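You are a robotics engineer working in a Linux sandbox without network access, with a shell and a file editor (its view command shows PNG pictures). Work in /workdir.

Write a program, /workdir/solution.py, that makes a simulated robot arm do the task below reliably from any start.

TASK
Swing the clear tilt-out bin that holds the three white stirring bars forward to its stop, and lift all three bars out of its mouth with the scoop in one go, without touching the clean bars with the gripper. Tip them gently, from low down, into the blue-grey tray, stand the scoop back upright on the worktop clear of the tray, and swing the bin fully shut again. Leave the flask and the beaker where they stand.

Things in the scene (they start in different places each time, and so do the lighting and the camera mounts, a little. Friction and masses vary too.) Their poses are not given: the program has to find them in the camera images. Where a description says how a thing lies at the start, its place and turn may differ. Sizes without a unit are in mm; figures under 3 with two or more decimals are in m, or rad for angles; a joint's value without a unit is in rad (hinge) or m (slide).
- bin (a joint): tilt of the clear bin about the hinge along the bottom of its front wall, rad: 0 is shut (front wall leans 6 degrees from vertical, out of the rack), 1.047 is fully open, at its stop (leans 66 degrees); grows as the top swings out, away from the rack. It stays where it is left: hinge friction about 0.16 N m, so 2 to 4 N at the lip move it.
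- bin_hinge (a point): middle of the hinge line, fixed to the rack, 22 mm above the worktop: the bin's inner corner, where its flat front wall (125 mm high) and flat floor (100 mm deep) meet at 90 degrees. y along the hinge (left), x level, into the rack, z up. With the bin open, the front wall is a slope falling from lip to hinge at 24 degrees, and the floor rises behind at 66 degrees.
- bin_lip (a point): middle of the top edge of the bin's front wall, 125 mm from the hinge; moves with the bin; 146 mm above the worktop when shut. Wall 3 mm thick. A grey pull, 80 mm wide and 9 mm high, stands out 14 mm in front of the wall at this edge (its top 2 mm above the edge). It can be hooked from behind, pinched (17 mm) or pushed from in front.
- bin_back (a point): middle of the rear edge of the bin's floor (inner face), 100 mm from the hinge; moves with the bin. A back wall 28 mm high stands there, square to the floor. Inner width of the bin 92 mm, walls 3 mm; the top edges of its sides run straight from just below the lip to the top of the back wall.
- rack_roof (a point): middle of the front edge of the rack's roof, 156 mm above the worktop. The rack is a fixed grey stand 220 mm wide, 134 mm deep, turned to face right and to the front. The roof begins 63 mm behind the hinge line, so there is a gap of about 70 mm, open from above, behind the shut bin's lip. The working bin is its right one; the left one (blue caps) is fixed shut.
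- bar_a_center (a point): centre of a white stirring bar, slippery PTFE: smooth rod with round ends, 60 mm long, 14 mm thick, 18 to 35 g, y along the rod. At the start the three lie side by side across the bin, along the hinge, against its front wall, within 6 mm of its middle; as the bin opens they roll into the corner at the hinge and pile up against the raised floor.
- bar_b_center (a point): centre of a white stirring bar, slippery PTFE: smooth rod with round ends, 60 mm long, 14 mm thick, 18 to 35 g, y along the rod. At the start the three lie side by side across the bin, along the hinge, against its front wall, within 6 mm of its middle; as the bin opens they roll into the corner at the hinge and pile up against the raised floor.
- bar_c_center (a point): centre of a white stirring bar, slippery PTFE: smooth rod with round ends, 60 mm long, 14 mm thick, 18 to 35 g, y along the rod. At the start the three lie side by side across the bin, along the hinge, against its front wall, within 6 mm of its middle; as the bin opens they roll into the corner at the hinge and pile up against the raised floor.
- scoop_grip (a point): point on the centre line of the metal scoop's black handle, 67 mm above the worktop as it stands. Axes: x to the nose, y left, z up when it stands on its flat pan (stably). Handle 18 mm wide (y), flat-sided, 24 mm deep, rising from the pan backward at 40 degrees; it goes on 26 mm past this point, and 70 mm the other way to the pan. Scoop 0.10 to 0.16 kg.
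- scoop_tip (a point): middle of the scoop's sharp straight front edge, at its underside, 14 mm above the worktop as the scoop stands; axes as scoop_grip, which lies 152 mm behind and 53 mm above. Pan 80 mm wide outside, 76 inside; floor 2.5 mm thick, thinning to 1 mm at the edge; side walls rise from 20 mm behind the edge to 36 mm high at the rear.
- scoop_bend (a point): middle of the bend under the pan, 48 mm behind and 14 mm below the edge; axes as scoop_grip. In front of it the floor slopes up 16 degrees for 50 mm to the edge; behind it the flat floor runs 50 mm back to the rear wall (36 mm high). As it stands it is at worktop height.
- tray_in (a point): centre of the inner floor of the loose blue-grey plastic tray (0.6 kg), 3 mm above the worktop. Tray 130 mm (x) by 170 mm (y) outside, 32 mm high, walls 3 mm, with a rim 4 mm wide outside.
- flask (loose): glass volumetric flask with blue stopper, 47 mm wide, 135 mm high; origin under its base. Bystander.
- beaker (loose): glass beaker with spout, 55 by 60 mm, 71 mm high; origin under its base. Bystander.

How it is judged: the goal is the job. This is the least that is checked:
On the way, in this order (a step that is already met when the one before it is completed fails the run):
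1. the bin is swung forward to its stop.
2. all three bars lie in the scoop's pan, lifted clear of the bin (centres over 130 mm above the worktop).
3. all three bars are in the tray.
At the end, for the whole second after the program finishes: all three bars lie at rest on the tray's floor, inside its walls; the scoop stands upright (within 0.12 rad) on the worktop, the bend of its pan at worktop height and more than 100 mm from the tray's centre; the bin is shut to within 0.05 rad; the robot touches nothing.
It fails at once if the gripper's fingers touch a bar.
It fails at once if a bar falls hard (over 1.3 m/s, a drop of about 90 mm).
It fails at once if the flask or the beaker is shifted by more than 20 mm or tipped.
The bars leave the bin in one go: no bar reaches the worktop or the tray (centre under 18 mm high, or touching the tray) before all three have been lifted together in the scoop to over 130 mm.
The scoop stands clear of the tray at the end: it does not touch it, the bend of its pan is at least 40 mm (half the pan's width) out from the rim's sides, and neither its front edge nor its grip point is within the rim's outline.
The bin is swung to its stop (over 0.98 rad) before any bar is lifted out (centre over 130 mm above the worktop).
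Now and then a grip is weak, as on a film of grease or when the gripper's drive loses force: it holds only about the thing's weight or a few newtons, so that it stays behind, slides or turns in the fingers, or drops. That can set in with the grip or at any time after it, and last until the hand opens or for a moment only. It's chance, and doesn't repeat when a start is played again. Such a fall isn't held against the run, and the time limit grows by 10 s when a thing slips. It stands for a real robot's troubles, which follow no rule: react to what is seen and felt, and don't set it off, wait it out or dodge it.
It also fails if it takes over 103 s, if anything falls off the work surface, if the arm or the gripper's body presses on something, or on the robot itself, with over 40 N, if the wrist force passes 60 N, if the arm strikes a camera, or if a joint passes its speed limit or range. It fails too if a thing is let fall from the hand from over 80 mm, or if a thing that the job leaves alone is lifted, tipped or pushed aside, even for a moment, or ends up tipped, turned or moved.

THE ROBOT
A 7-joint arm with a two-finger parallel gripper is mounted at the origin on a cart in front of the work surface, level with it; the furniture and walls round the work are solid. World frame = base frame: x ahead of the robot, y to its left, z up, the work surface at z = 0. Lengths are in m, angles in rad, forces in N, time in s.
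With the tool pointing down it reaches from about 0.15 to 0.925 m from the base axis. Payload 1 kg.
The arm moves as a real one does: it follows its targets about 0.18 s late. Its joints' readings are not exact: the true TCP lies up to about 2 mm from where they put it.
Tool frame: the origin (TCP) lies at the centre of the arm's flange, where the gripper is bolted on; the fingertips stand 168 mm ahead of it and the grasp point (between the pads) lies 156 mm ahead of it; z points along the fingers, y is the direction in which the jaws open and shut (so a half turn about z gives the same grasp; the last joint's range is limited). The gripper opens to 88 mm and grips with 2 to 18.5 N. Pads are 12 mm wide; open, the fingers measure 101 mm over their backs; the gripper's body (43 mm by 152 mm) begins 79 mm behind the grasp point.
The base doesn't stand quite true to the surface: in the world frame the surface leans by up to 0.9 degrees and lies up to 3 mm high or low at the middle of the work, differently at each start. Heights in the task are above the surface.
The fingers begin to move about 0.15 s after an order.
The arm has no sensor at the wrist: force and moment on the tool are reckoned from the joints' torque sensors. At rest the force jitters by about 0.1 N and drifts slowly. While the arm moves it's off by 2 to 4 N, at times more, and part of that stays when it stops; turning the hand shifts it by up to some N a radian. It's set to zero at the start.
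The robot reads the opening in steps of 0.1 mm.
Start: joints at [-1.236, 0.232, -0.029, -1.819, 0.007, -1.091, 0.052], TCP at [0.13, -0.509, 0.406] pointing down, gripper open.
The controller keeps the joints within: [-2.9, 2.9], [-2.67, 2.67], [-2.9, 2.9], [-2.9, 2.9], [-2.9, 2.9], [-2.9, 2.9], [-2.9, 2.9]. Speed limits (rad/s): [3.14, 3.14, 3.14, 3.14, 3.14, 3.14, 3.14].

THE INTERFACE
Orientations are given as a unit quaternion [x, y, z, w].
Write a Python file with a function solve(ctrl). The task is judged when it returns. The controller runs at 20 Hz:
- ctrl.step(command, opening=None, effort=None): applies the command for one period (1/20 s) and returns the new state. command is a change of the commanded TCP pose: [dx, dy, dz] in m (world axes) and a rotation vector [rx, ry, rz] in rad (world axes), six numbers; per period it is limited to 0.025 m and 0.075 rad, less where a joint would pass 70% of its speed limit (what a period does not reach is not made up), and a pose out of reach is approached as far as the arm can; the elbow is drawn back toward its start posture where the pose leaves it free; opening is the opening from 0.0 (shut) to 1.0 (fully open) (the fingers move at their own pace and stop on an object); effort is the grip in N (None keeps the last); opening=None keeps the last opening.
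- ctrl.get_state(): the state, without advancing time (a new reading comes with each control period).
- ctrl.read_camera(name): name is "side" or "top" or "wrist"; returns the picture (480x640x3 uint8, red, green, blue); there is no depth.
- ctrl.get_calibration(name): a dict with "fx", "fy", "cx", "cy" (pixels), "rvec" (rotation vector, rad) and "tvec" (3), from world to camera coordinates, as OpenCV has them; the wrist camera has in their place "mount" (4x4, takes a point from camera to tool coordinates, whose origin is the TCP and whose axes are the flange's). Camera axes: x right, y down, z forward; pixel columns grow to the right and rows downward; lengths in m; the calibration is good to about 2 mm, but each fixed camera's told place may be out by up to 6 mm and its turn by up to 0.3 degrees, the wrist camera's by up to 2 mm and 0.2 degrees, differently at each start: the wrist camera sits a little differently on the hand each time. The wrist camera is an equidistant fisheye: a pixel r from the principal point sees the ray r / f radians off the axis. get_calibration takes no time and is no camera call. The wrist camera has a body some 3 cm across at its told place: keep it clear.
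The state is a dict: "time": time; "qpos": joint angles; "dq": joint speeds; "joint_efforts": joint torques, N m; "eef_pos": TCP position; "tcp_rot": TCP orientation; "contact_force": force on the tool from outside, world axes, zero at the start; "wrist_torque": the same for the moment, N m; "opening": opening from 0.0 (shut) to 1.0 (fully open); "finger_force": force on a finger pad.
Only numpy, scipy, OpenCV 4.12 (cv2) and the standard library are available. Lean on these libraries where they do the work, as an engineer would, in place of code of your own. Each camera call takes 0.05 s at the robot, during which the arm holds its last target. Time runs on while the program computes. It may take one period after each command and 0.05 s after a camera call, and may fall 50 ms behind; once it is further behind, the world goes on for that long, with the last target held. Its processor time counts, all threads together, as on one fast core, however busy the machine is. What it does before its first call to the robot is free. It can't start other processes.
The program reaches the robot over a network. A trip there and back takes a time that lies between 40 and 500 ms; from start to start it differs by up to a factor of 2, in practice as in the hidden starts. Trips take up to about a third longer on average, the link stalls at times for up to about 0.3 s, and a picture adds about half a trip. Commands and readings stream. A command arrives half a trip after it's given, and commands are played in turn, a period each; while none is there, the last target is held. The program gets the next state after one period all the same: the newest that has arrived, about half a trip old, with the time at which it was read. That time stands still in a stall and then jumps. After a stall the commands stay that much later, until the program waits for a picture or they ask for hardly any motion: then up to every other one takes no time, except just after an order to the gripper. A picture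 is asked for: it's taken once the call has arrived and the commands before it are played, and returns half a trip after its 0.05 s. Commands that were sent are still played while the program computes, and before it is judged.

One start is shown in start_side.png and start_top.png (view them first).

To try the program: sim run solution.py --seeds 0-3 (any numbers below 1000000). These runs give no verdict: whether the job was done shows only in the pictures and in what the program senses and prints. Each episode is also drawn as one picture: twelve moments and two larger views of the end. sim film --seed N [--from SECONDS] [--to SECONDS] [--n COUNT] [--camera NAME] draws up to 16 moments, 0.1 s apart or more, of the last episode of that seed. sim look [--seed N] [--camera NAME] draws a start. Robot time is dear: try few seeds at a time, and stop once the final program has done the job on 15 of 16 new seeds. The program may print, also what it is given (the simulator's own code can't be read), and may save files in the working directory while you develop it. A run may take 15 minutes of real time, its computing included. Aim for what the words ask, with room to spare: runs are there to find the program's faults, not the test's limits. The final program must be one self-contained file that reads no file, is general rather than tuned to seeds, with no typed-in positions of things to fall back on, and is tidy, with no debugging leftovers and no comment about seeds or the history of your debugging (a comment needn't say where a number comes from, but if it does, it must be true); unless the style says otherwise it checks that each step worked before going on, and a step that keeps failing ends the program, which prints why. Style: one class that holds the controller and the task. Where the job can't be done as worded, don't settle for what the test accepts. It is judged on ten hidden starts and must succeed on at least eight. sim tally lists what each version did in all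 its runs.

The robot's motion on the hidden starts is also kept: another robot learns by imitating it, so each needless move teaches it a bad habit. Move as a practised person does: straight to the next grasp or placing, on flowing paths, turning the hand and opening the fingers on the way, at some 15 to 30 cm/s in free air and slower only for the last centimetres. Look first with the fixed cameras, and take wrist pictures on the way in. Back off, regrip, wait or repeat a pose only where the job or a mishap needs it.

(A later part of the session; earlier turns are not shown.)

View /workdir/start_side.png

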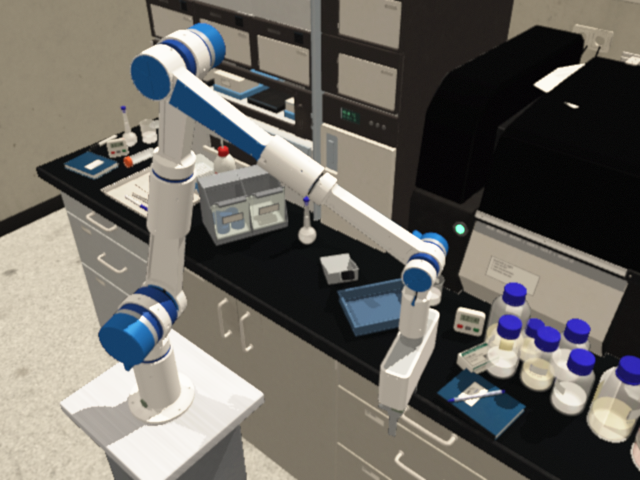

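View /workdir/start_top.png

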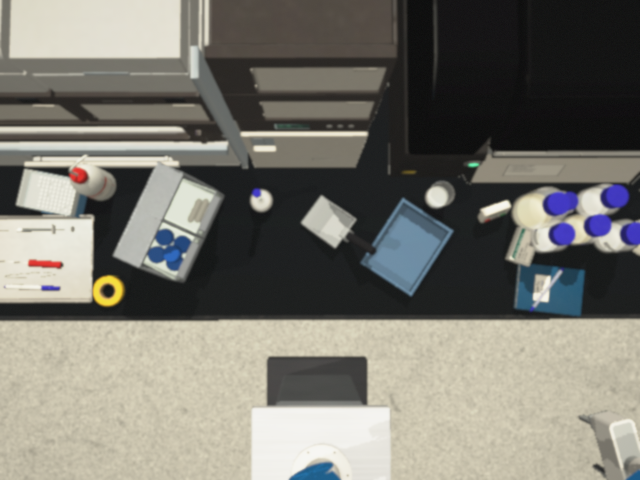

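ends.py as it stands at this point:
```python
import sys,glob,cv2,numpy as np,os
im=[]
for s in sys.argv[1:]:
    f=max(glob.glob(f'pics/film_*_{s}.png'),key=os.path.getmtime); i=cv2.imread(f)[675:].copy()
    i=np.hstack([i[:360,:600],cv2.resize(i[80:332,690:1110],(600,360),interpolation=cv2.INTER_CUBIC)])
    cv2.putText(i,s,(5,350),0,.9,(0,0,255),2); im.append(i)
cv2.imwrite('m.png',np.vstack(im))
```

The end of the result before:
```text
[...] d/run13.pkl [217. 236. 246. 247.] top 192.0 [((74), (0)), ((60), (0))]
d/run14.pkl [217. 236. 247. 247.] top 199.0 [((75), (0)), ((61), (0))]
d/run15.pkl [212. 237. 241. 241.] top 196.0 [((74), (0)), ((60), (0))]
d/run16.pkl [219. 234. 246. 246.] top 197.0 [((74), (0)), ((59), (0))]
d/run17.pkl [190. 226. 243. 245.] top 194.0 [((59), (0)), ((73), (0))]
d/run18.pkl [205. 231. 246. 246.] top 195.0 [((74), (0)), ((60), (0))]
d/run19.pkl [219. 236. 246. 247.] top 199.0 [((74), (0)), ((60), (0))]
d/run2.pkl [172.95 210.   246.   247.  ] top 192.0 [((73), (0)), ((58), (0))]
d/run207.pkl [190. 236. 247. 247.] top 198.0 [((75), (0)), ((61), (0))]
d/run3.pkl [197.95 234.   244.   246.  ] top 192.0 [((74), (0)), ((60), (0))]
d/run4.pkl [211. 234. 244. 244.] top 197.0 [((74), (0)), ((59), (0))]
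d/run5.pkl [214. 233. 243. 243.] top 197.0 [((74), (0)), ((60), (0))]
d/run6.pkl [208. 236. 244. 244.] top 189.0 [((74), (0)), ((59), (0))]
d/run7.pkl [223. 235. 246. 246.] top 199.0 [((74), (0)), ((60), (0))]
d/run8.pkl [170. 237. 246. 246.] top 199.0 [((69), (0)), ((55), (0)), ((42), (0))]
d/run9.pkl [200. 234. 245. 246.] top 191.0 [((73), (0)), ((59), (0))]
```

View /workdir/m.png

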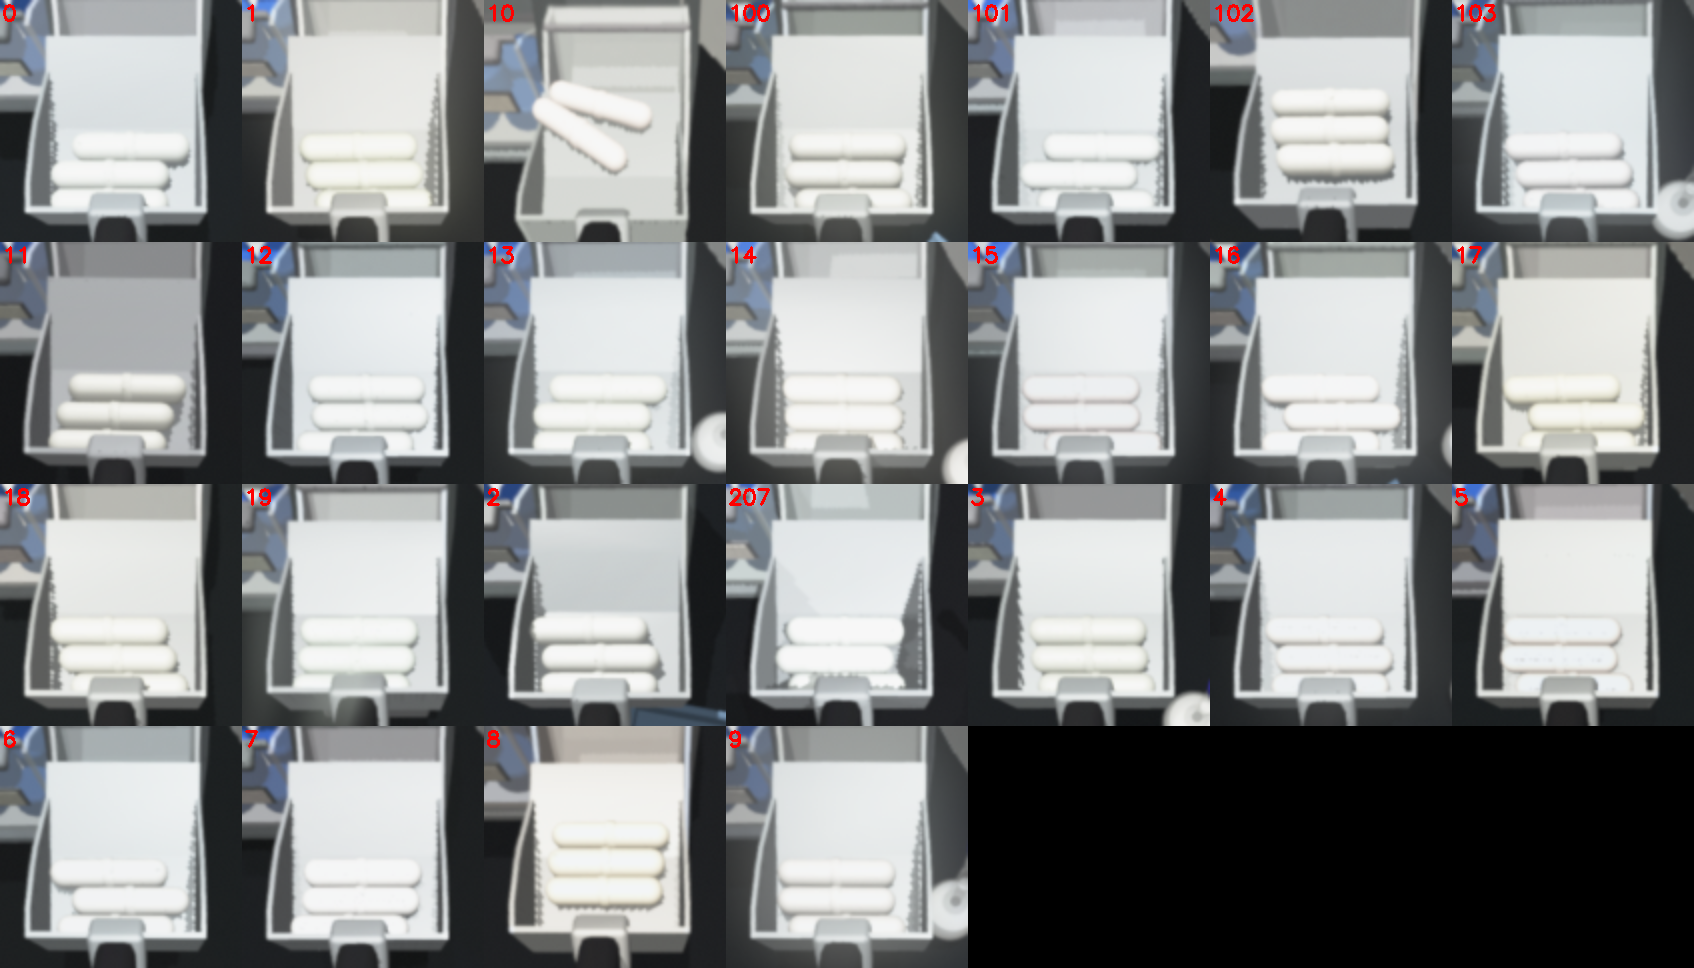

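```bash
cd /workdir && awk 'length>120' solution.py; sim run solution.py --seeds 300-303 | grep -v drawn; python3 ends.py 300 301 302 303
```

View /workdir/m.png

```text
seed 300: ran (36.3 s, 0.29 s of it while the program computed)
  peaks (forces smoothed over 0.04 s; joint_speed as a share of its limit): {'wrist_N': 10.72, 'joint_speed': 0.35}
seed 301: ran (36.31 s, 0.3 s of it while the program computed)
  peaks (forces smoothed over 0.04 s; joint_speed as a share of its limit): {'wrist_N': 9.89, 'joint_speed': 0.33}
seed 302: ran (45.26 s, 0.64 s of it while the program computed)
  peaks (forces smoothed over 0.04 s; joint_speed as a share of its limit): {'wrist_N': 10.44, 'joint_speed': 0.41}
  printed:
    At 13.6 s: the fingers have lost their hold on the scoop
seed 303: ran (36.86 s, 0.25 s of it while the program computed)
  peaks (forces smoothed over 0.04 s; joint_speed as a share of its limit): {'wrist_N': 12.89, 'joint_speed': 0.4}
4 run
```

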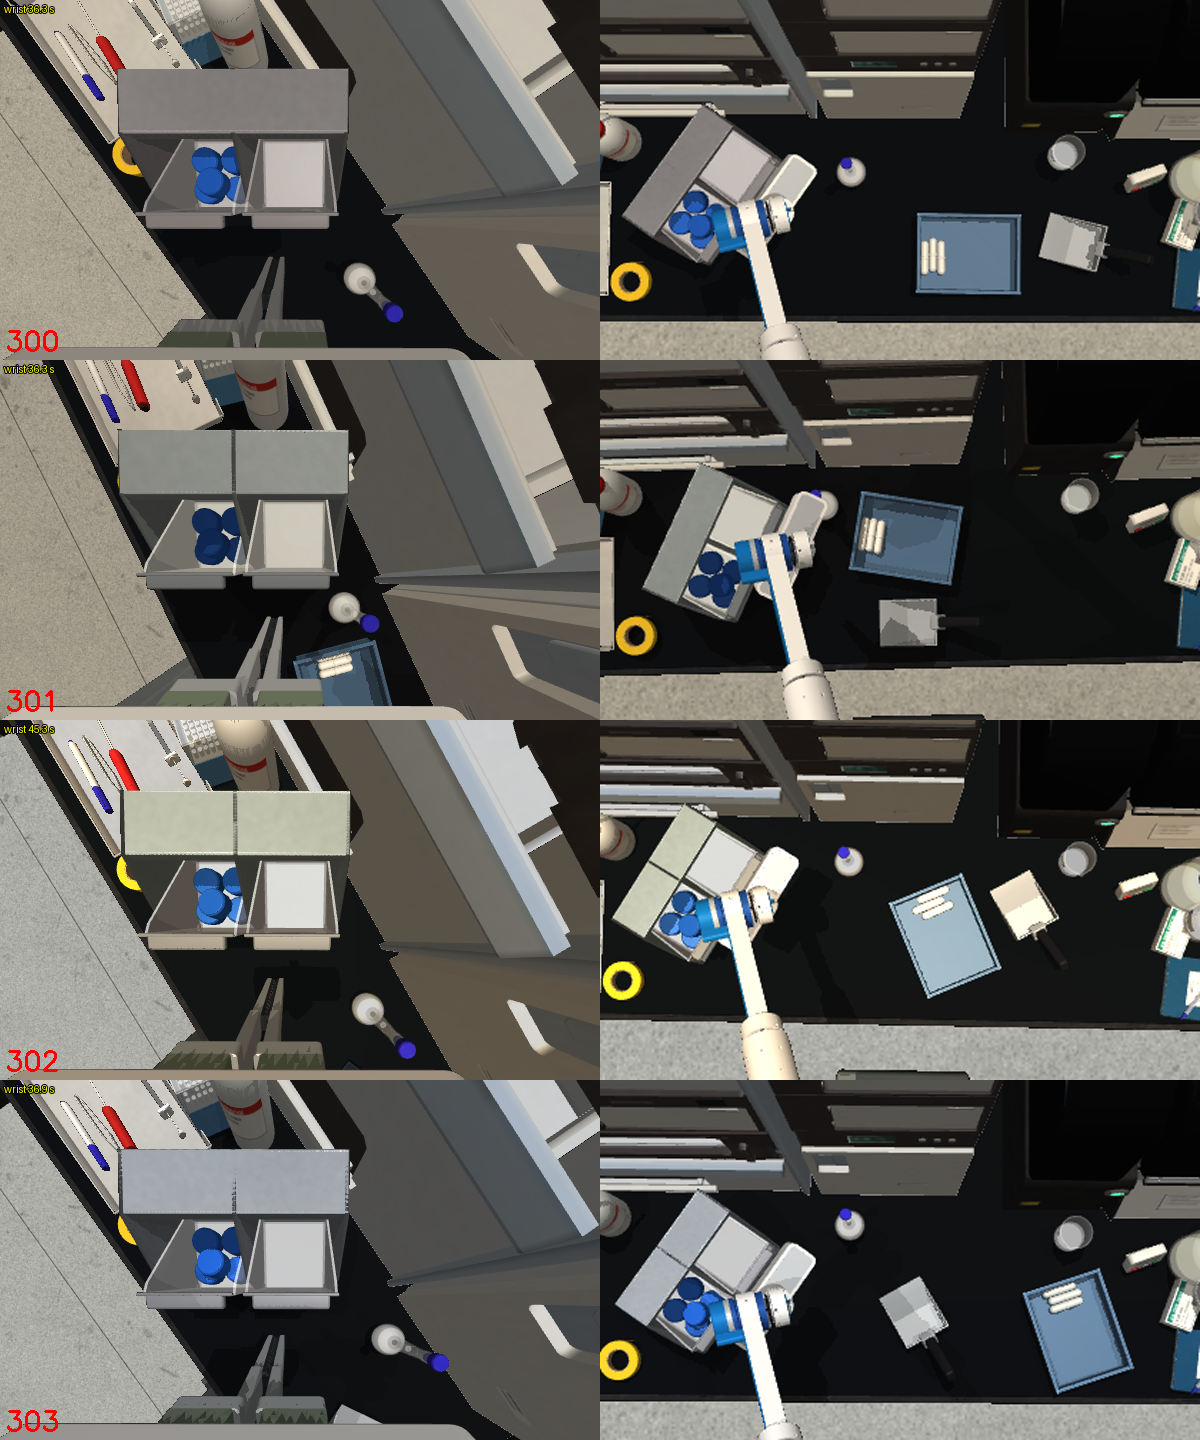

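```bash
cd /workdir && sim run solution.py --seeds 304-307 | grep -v drawn; python3 ends.py 304 305 306 307
```

View /workdir/m.png

```text
seed 304: ran (37.34 s, 0.17 s of it while the program computed)
  peaks (forces smoothed over 0.04 s; joint_speed as a share of its limit): {'wrist_N': 13.03, 'joint_speed': 0.39}
seed 305: ran (43.42 s, 0.35 s of it while the program computed)
  peaks (forces smoothed over 0.04 s; joint_speed as a share of its limit): {'wrist_N': 12.88, 'joint_speed': 0.37}
  printed:
    At 13.7 s: the fingers have lost their hold on the scoop
seed 306: ran (36.07 s, 0.16 s of it while the program computed)
  peaks (forces smoothed over 0.04 s; joint_speed as a share of its limit): {'wrist_N': 9.03, 'joint_speed': 0.37}
seed 307: ran (37.73 s, 0.36 s of it while the program computed)
  peaks (forces smoothed over 0.04 s; joint_speed as a share of its limit): {'wrist_N': 10.68, 'joint_speed': 0.43}
4 run
```

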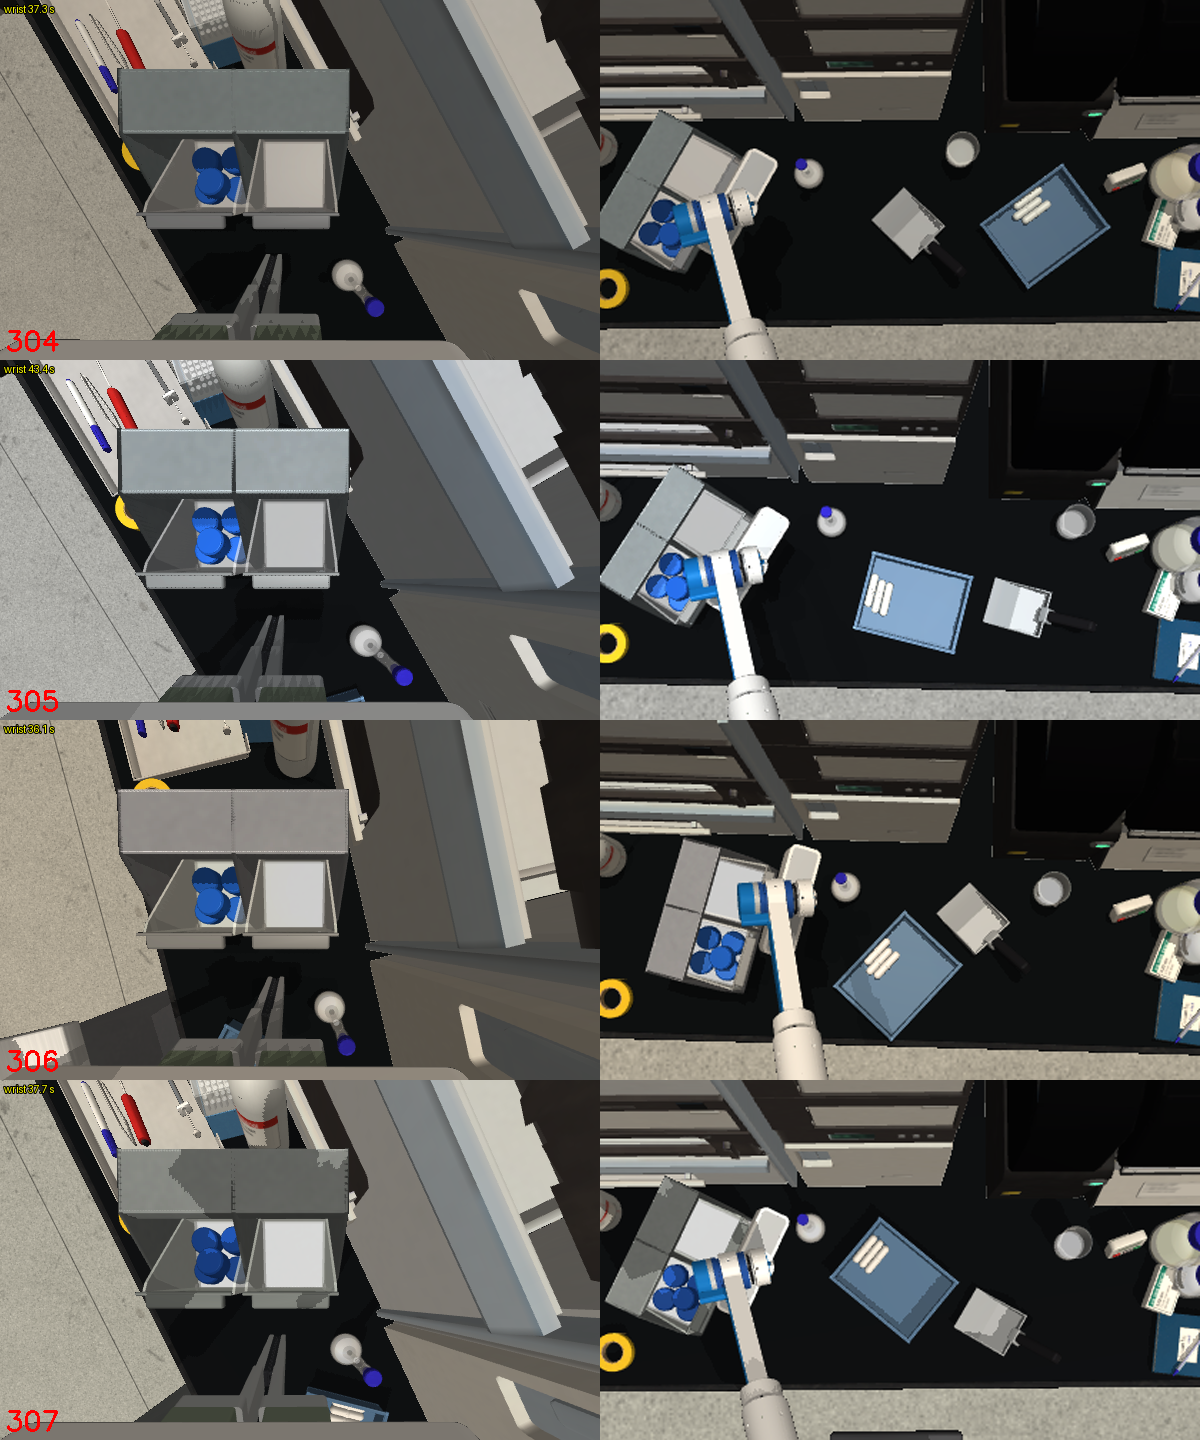

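```bash
cd /workdir && sim run solution.py --seeds 308-311 | grep -v drawn; python3 ends.py 308 309 310 311
```

View /workdir/m.png

```text
seed 308: ran (43.19 s, 0.28 s of it while the program computed)
  peaks (forces smoothed over 0.04 s; joint_speed as a share of its limit): {'wrist_N': 13.36, 'joint_speed': 0.4}
  printed:
    At 13.3 s: the fingers have lost their hold on the scoop
seed 309: ran (45.05 s, 0.21 s of it while the program computed)
  peaks (forces smoothed over 0.04 s; joint_speed as a share of its limit): {'wrist_N': 12.55, 'joint_speed': 0.45}
  printed:
    At 14.8 s: the scoop has turned or slid in the fingers
seed 310: ran (38.3 s, 0.48 s of it while the program computed)
  peaks (forces smoothed over 0.04 s; joint_speed as a share of its limit): {'wrist_N': 10.23, 'joint_speed': 0.37}
  printed:
    At 13.7 s: the fingers have lost their hold on the scoop
seed 311: ran (36.05 s, 0.62 s of it while the program computed)
  peaks (forces smoothed over 0.04 s; joint_speed as a share of its limit): {'wrist_N': 12.99, 'joint_speed': 0.4}
4 run
```

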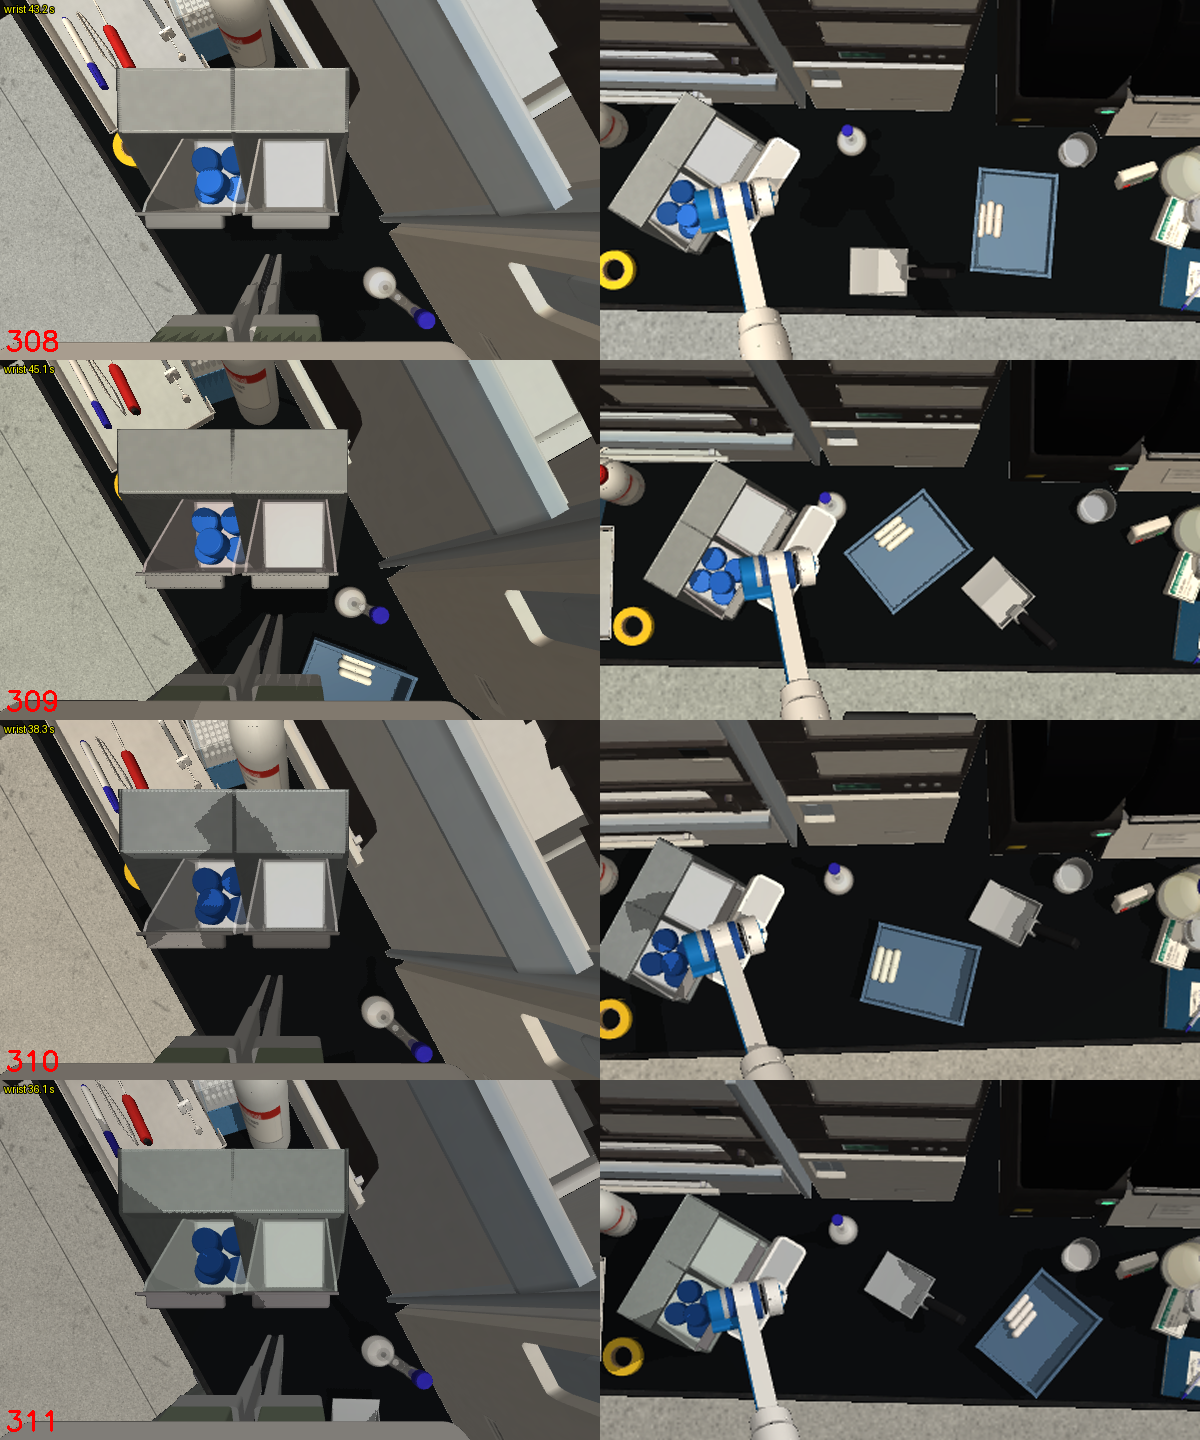

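```bash
cd /workdir && sim run solution.py --seeds 312-315 | grep -v drawn; python3 ends.py 312 313 314 315; sim tally | tail -6; sim film --seed 305 --from 12 --to 21 --n 12 --camera wrist
```

View /workdir/m.png

```text
seed 312: ran (37.06 s, 0.21 s of it while the program computed)
  peaks (forces smoothed over 0.04 s; joint_speed as a share of its limit): {'wrist_N': 12.98, 'joint_speed': 0.37}
seed 313: ran (36.18 s, 0.41 s of it while the program computed)
  peaks (forces smoothed over 0.04 s; joint_speed as a share of its limit): {'wrist_N': 13.46, 'joint_speed': 0.33}
seed 314: ran (36.88 s, 0.24 s of it while the program computed)
  peaks (forces smoothed over 0.04 s; joint_speed as a share of its limit): {'wrist_N': 12.26, 'joint_speed': 0.42}
seed 315: ran (37.08 s, 0.21 s of it while the program computed)
  peaks (forces smoothed over 0.04 s; joint_speed as a share of its limit): {'wrist_N': 11.98, 'joint_speed': 0.37}
4 run
version 11, dev.py: 4 runs, on seeds 100-103; peak wrist force 14 N, highest fall 6 mm, largest shift of a thing to be left alone 0 mm
version 12, dev.py: 2 runs, on seeds 6,16; peak wrist force 13 N, highest fall 12 mm, largest shift of a thing to be left alone 0 mm
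version 13, solution.py: 8 runs, on seeds 200-207; peak wrist force 20 N, highest fall 5 mm, largest shift of a thing to be left alone 0 mm
version 14, dev.py: 1 runs, on seeds 207; peak wrist force 20 N, highest fall 0 mm, largest shift of a thing to be left alone 0 mm
version 15, dev.py: 1 runs, on seeds 207; peak wrist force 11 N, highest fall 2 mm, largest shift of a thing to be left alone 0 mm
version 16, solution.py as it stands: 16 runs, on seeds 300-315; peak wrist force 14 N, highest fall 6 mm, largest shift of a thing to be left alone 0 mm
picture: /workdir/pics/part_7_305.png
```

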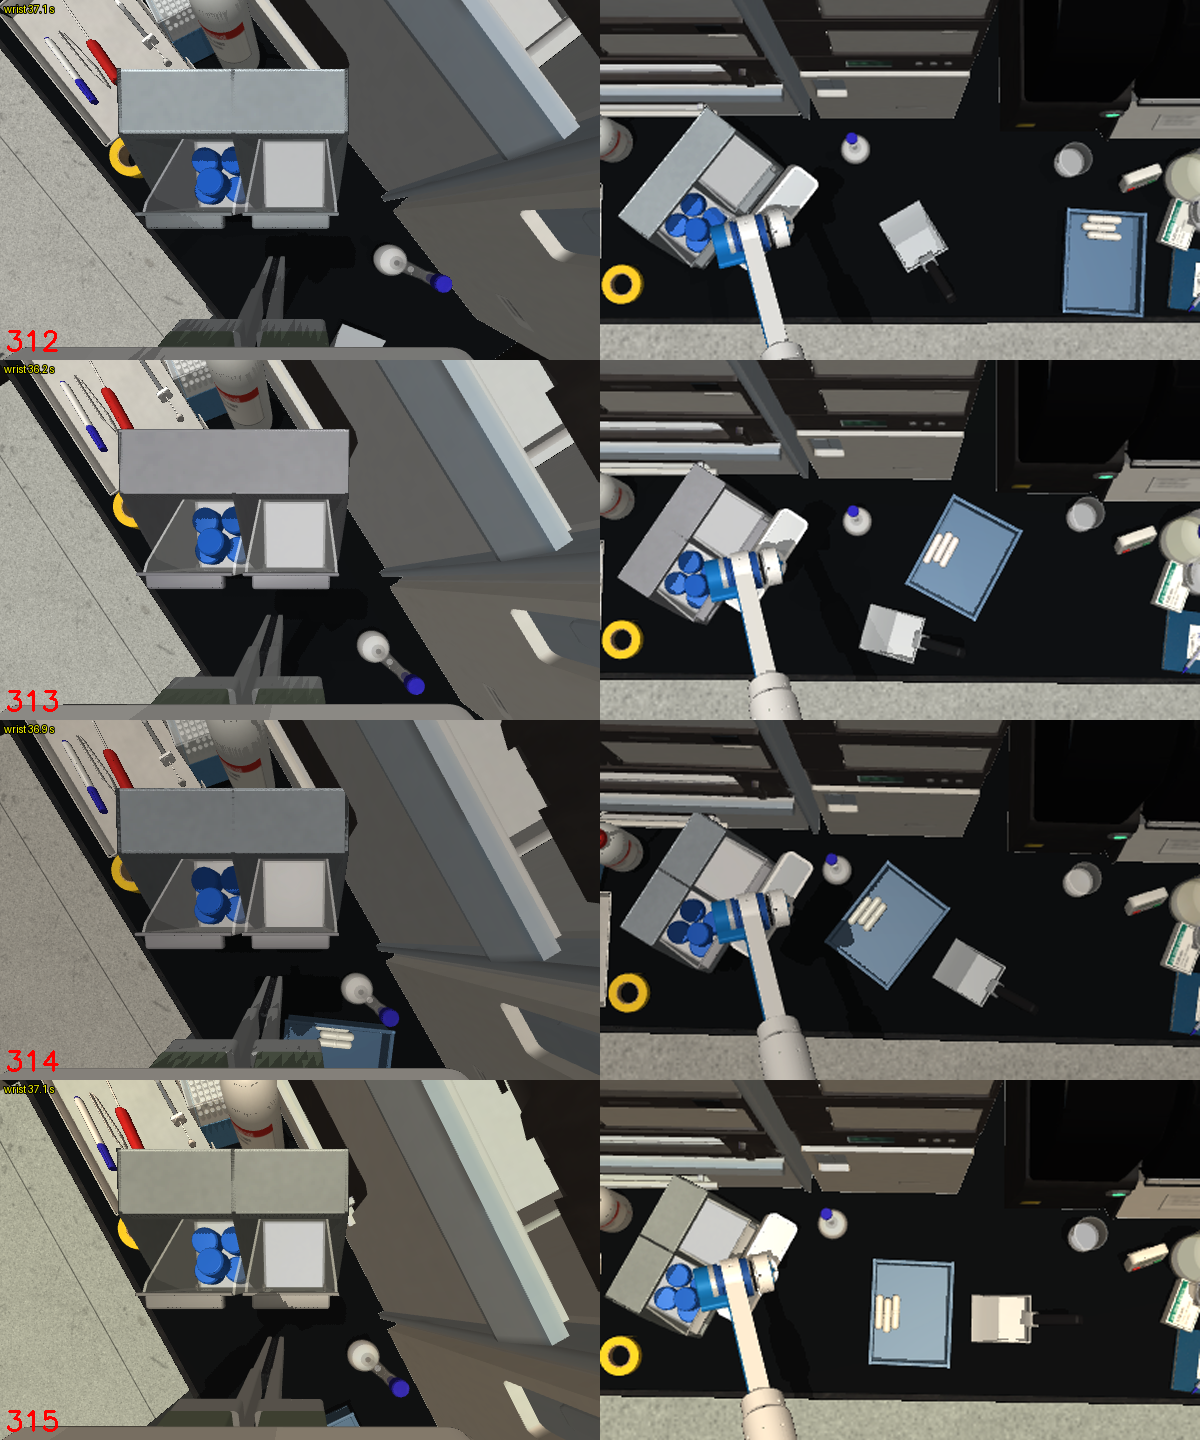

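View /workdir/pics/part_7_305.png

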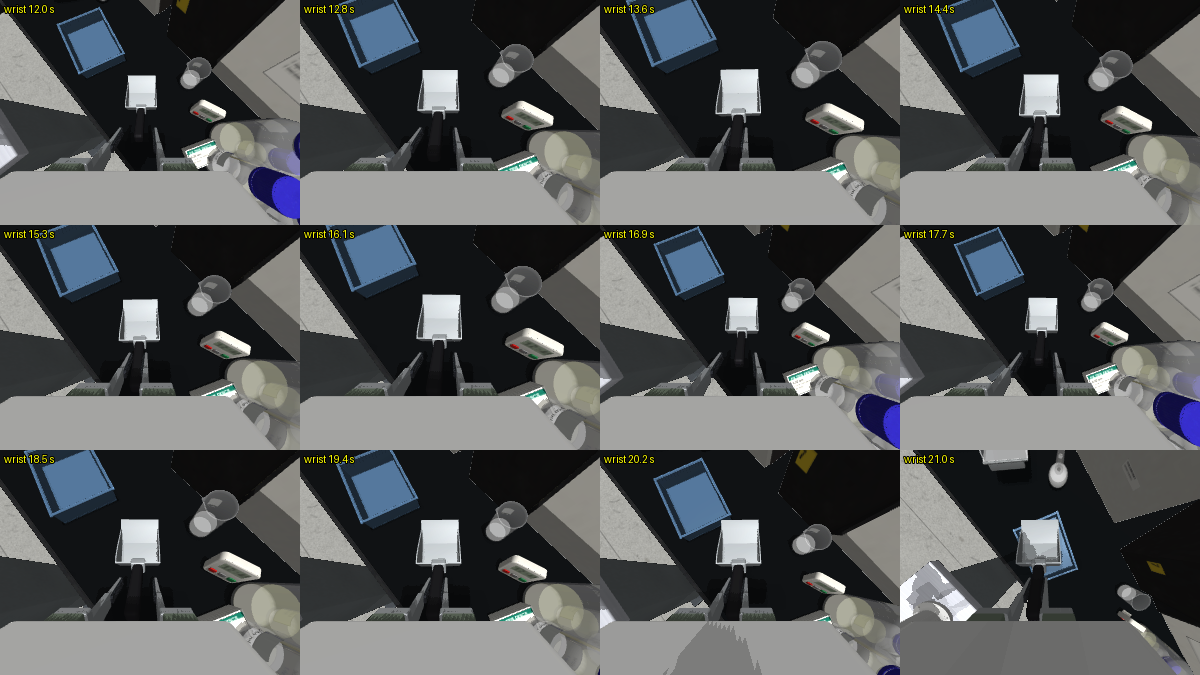

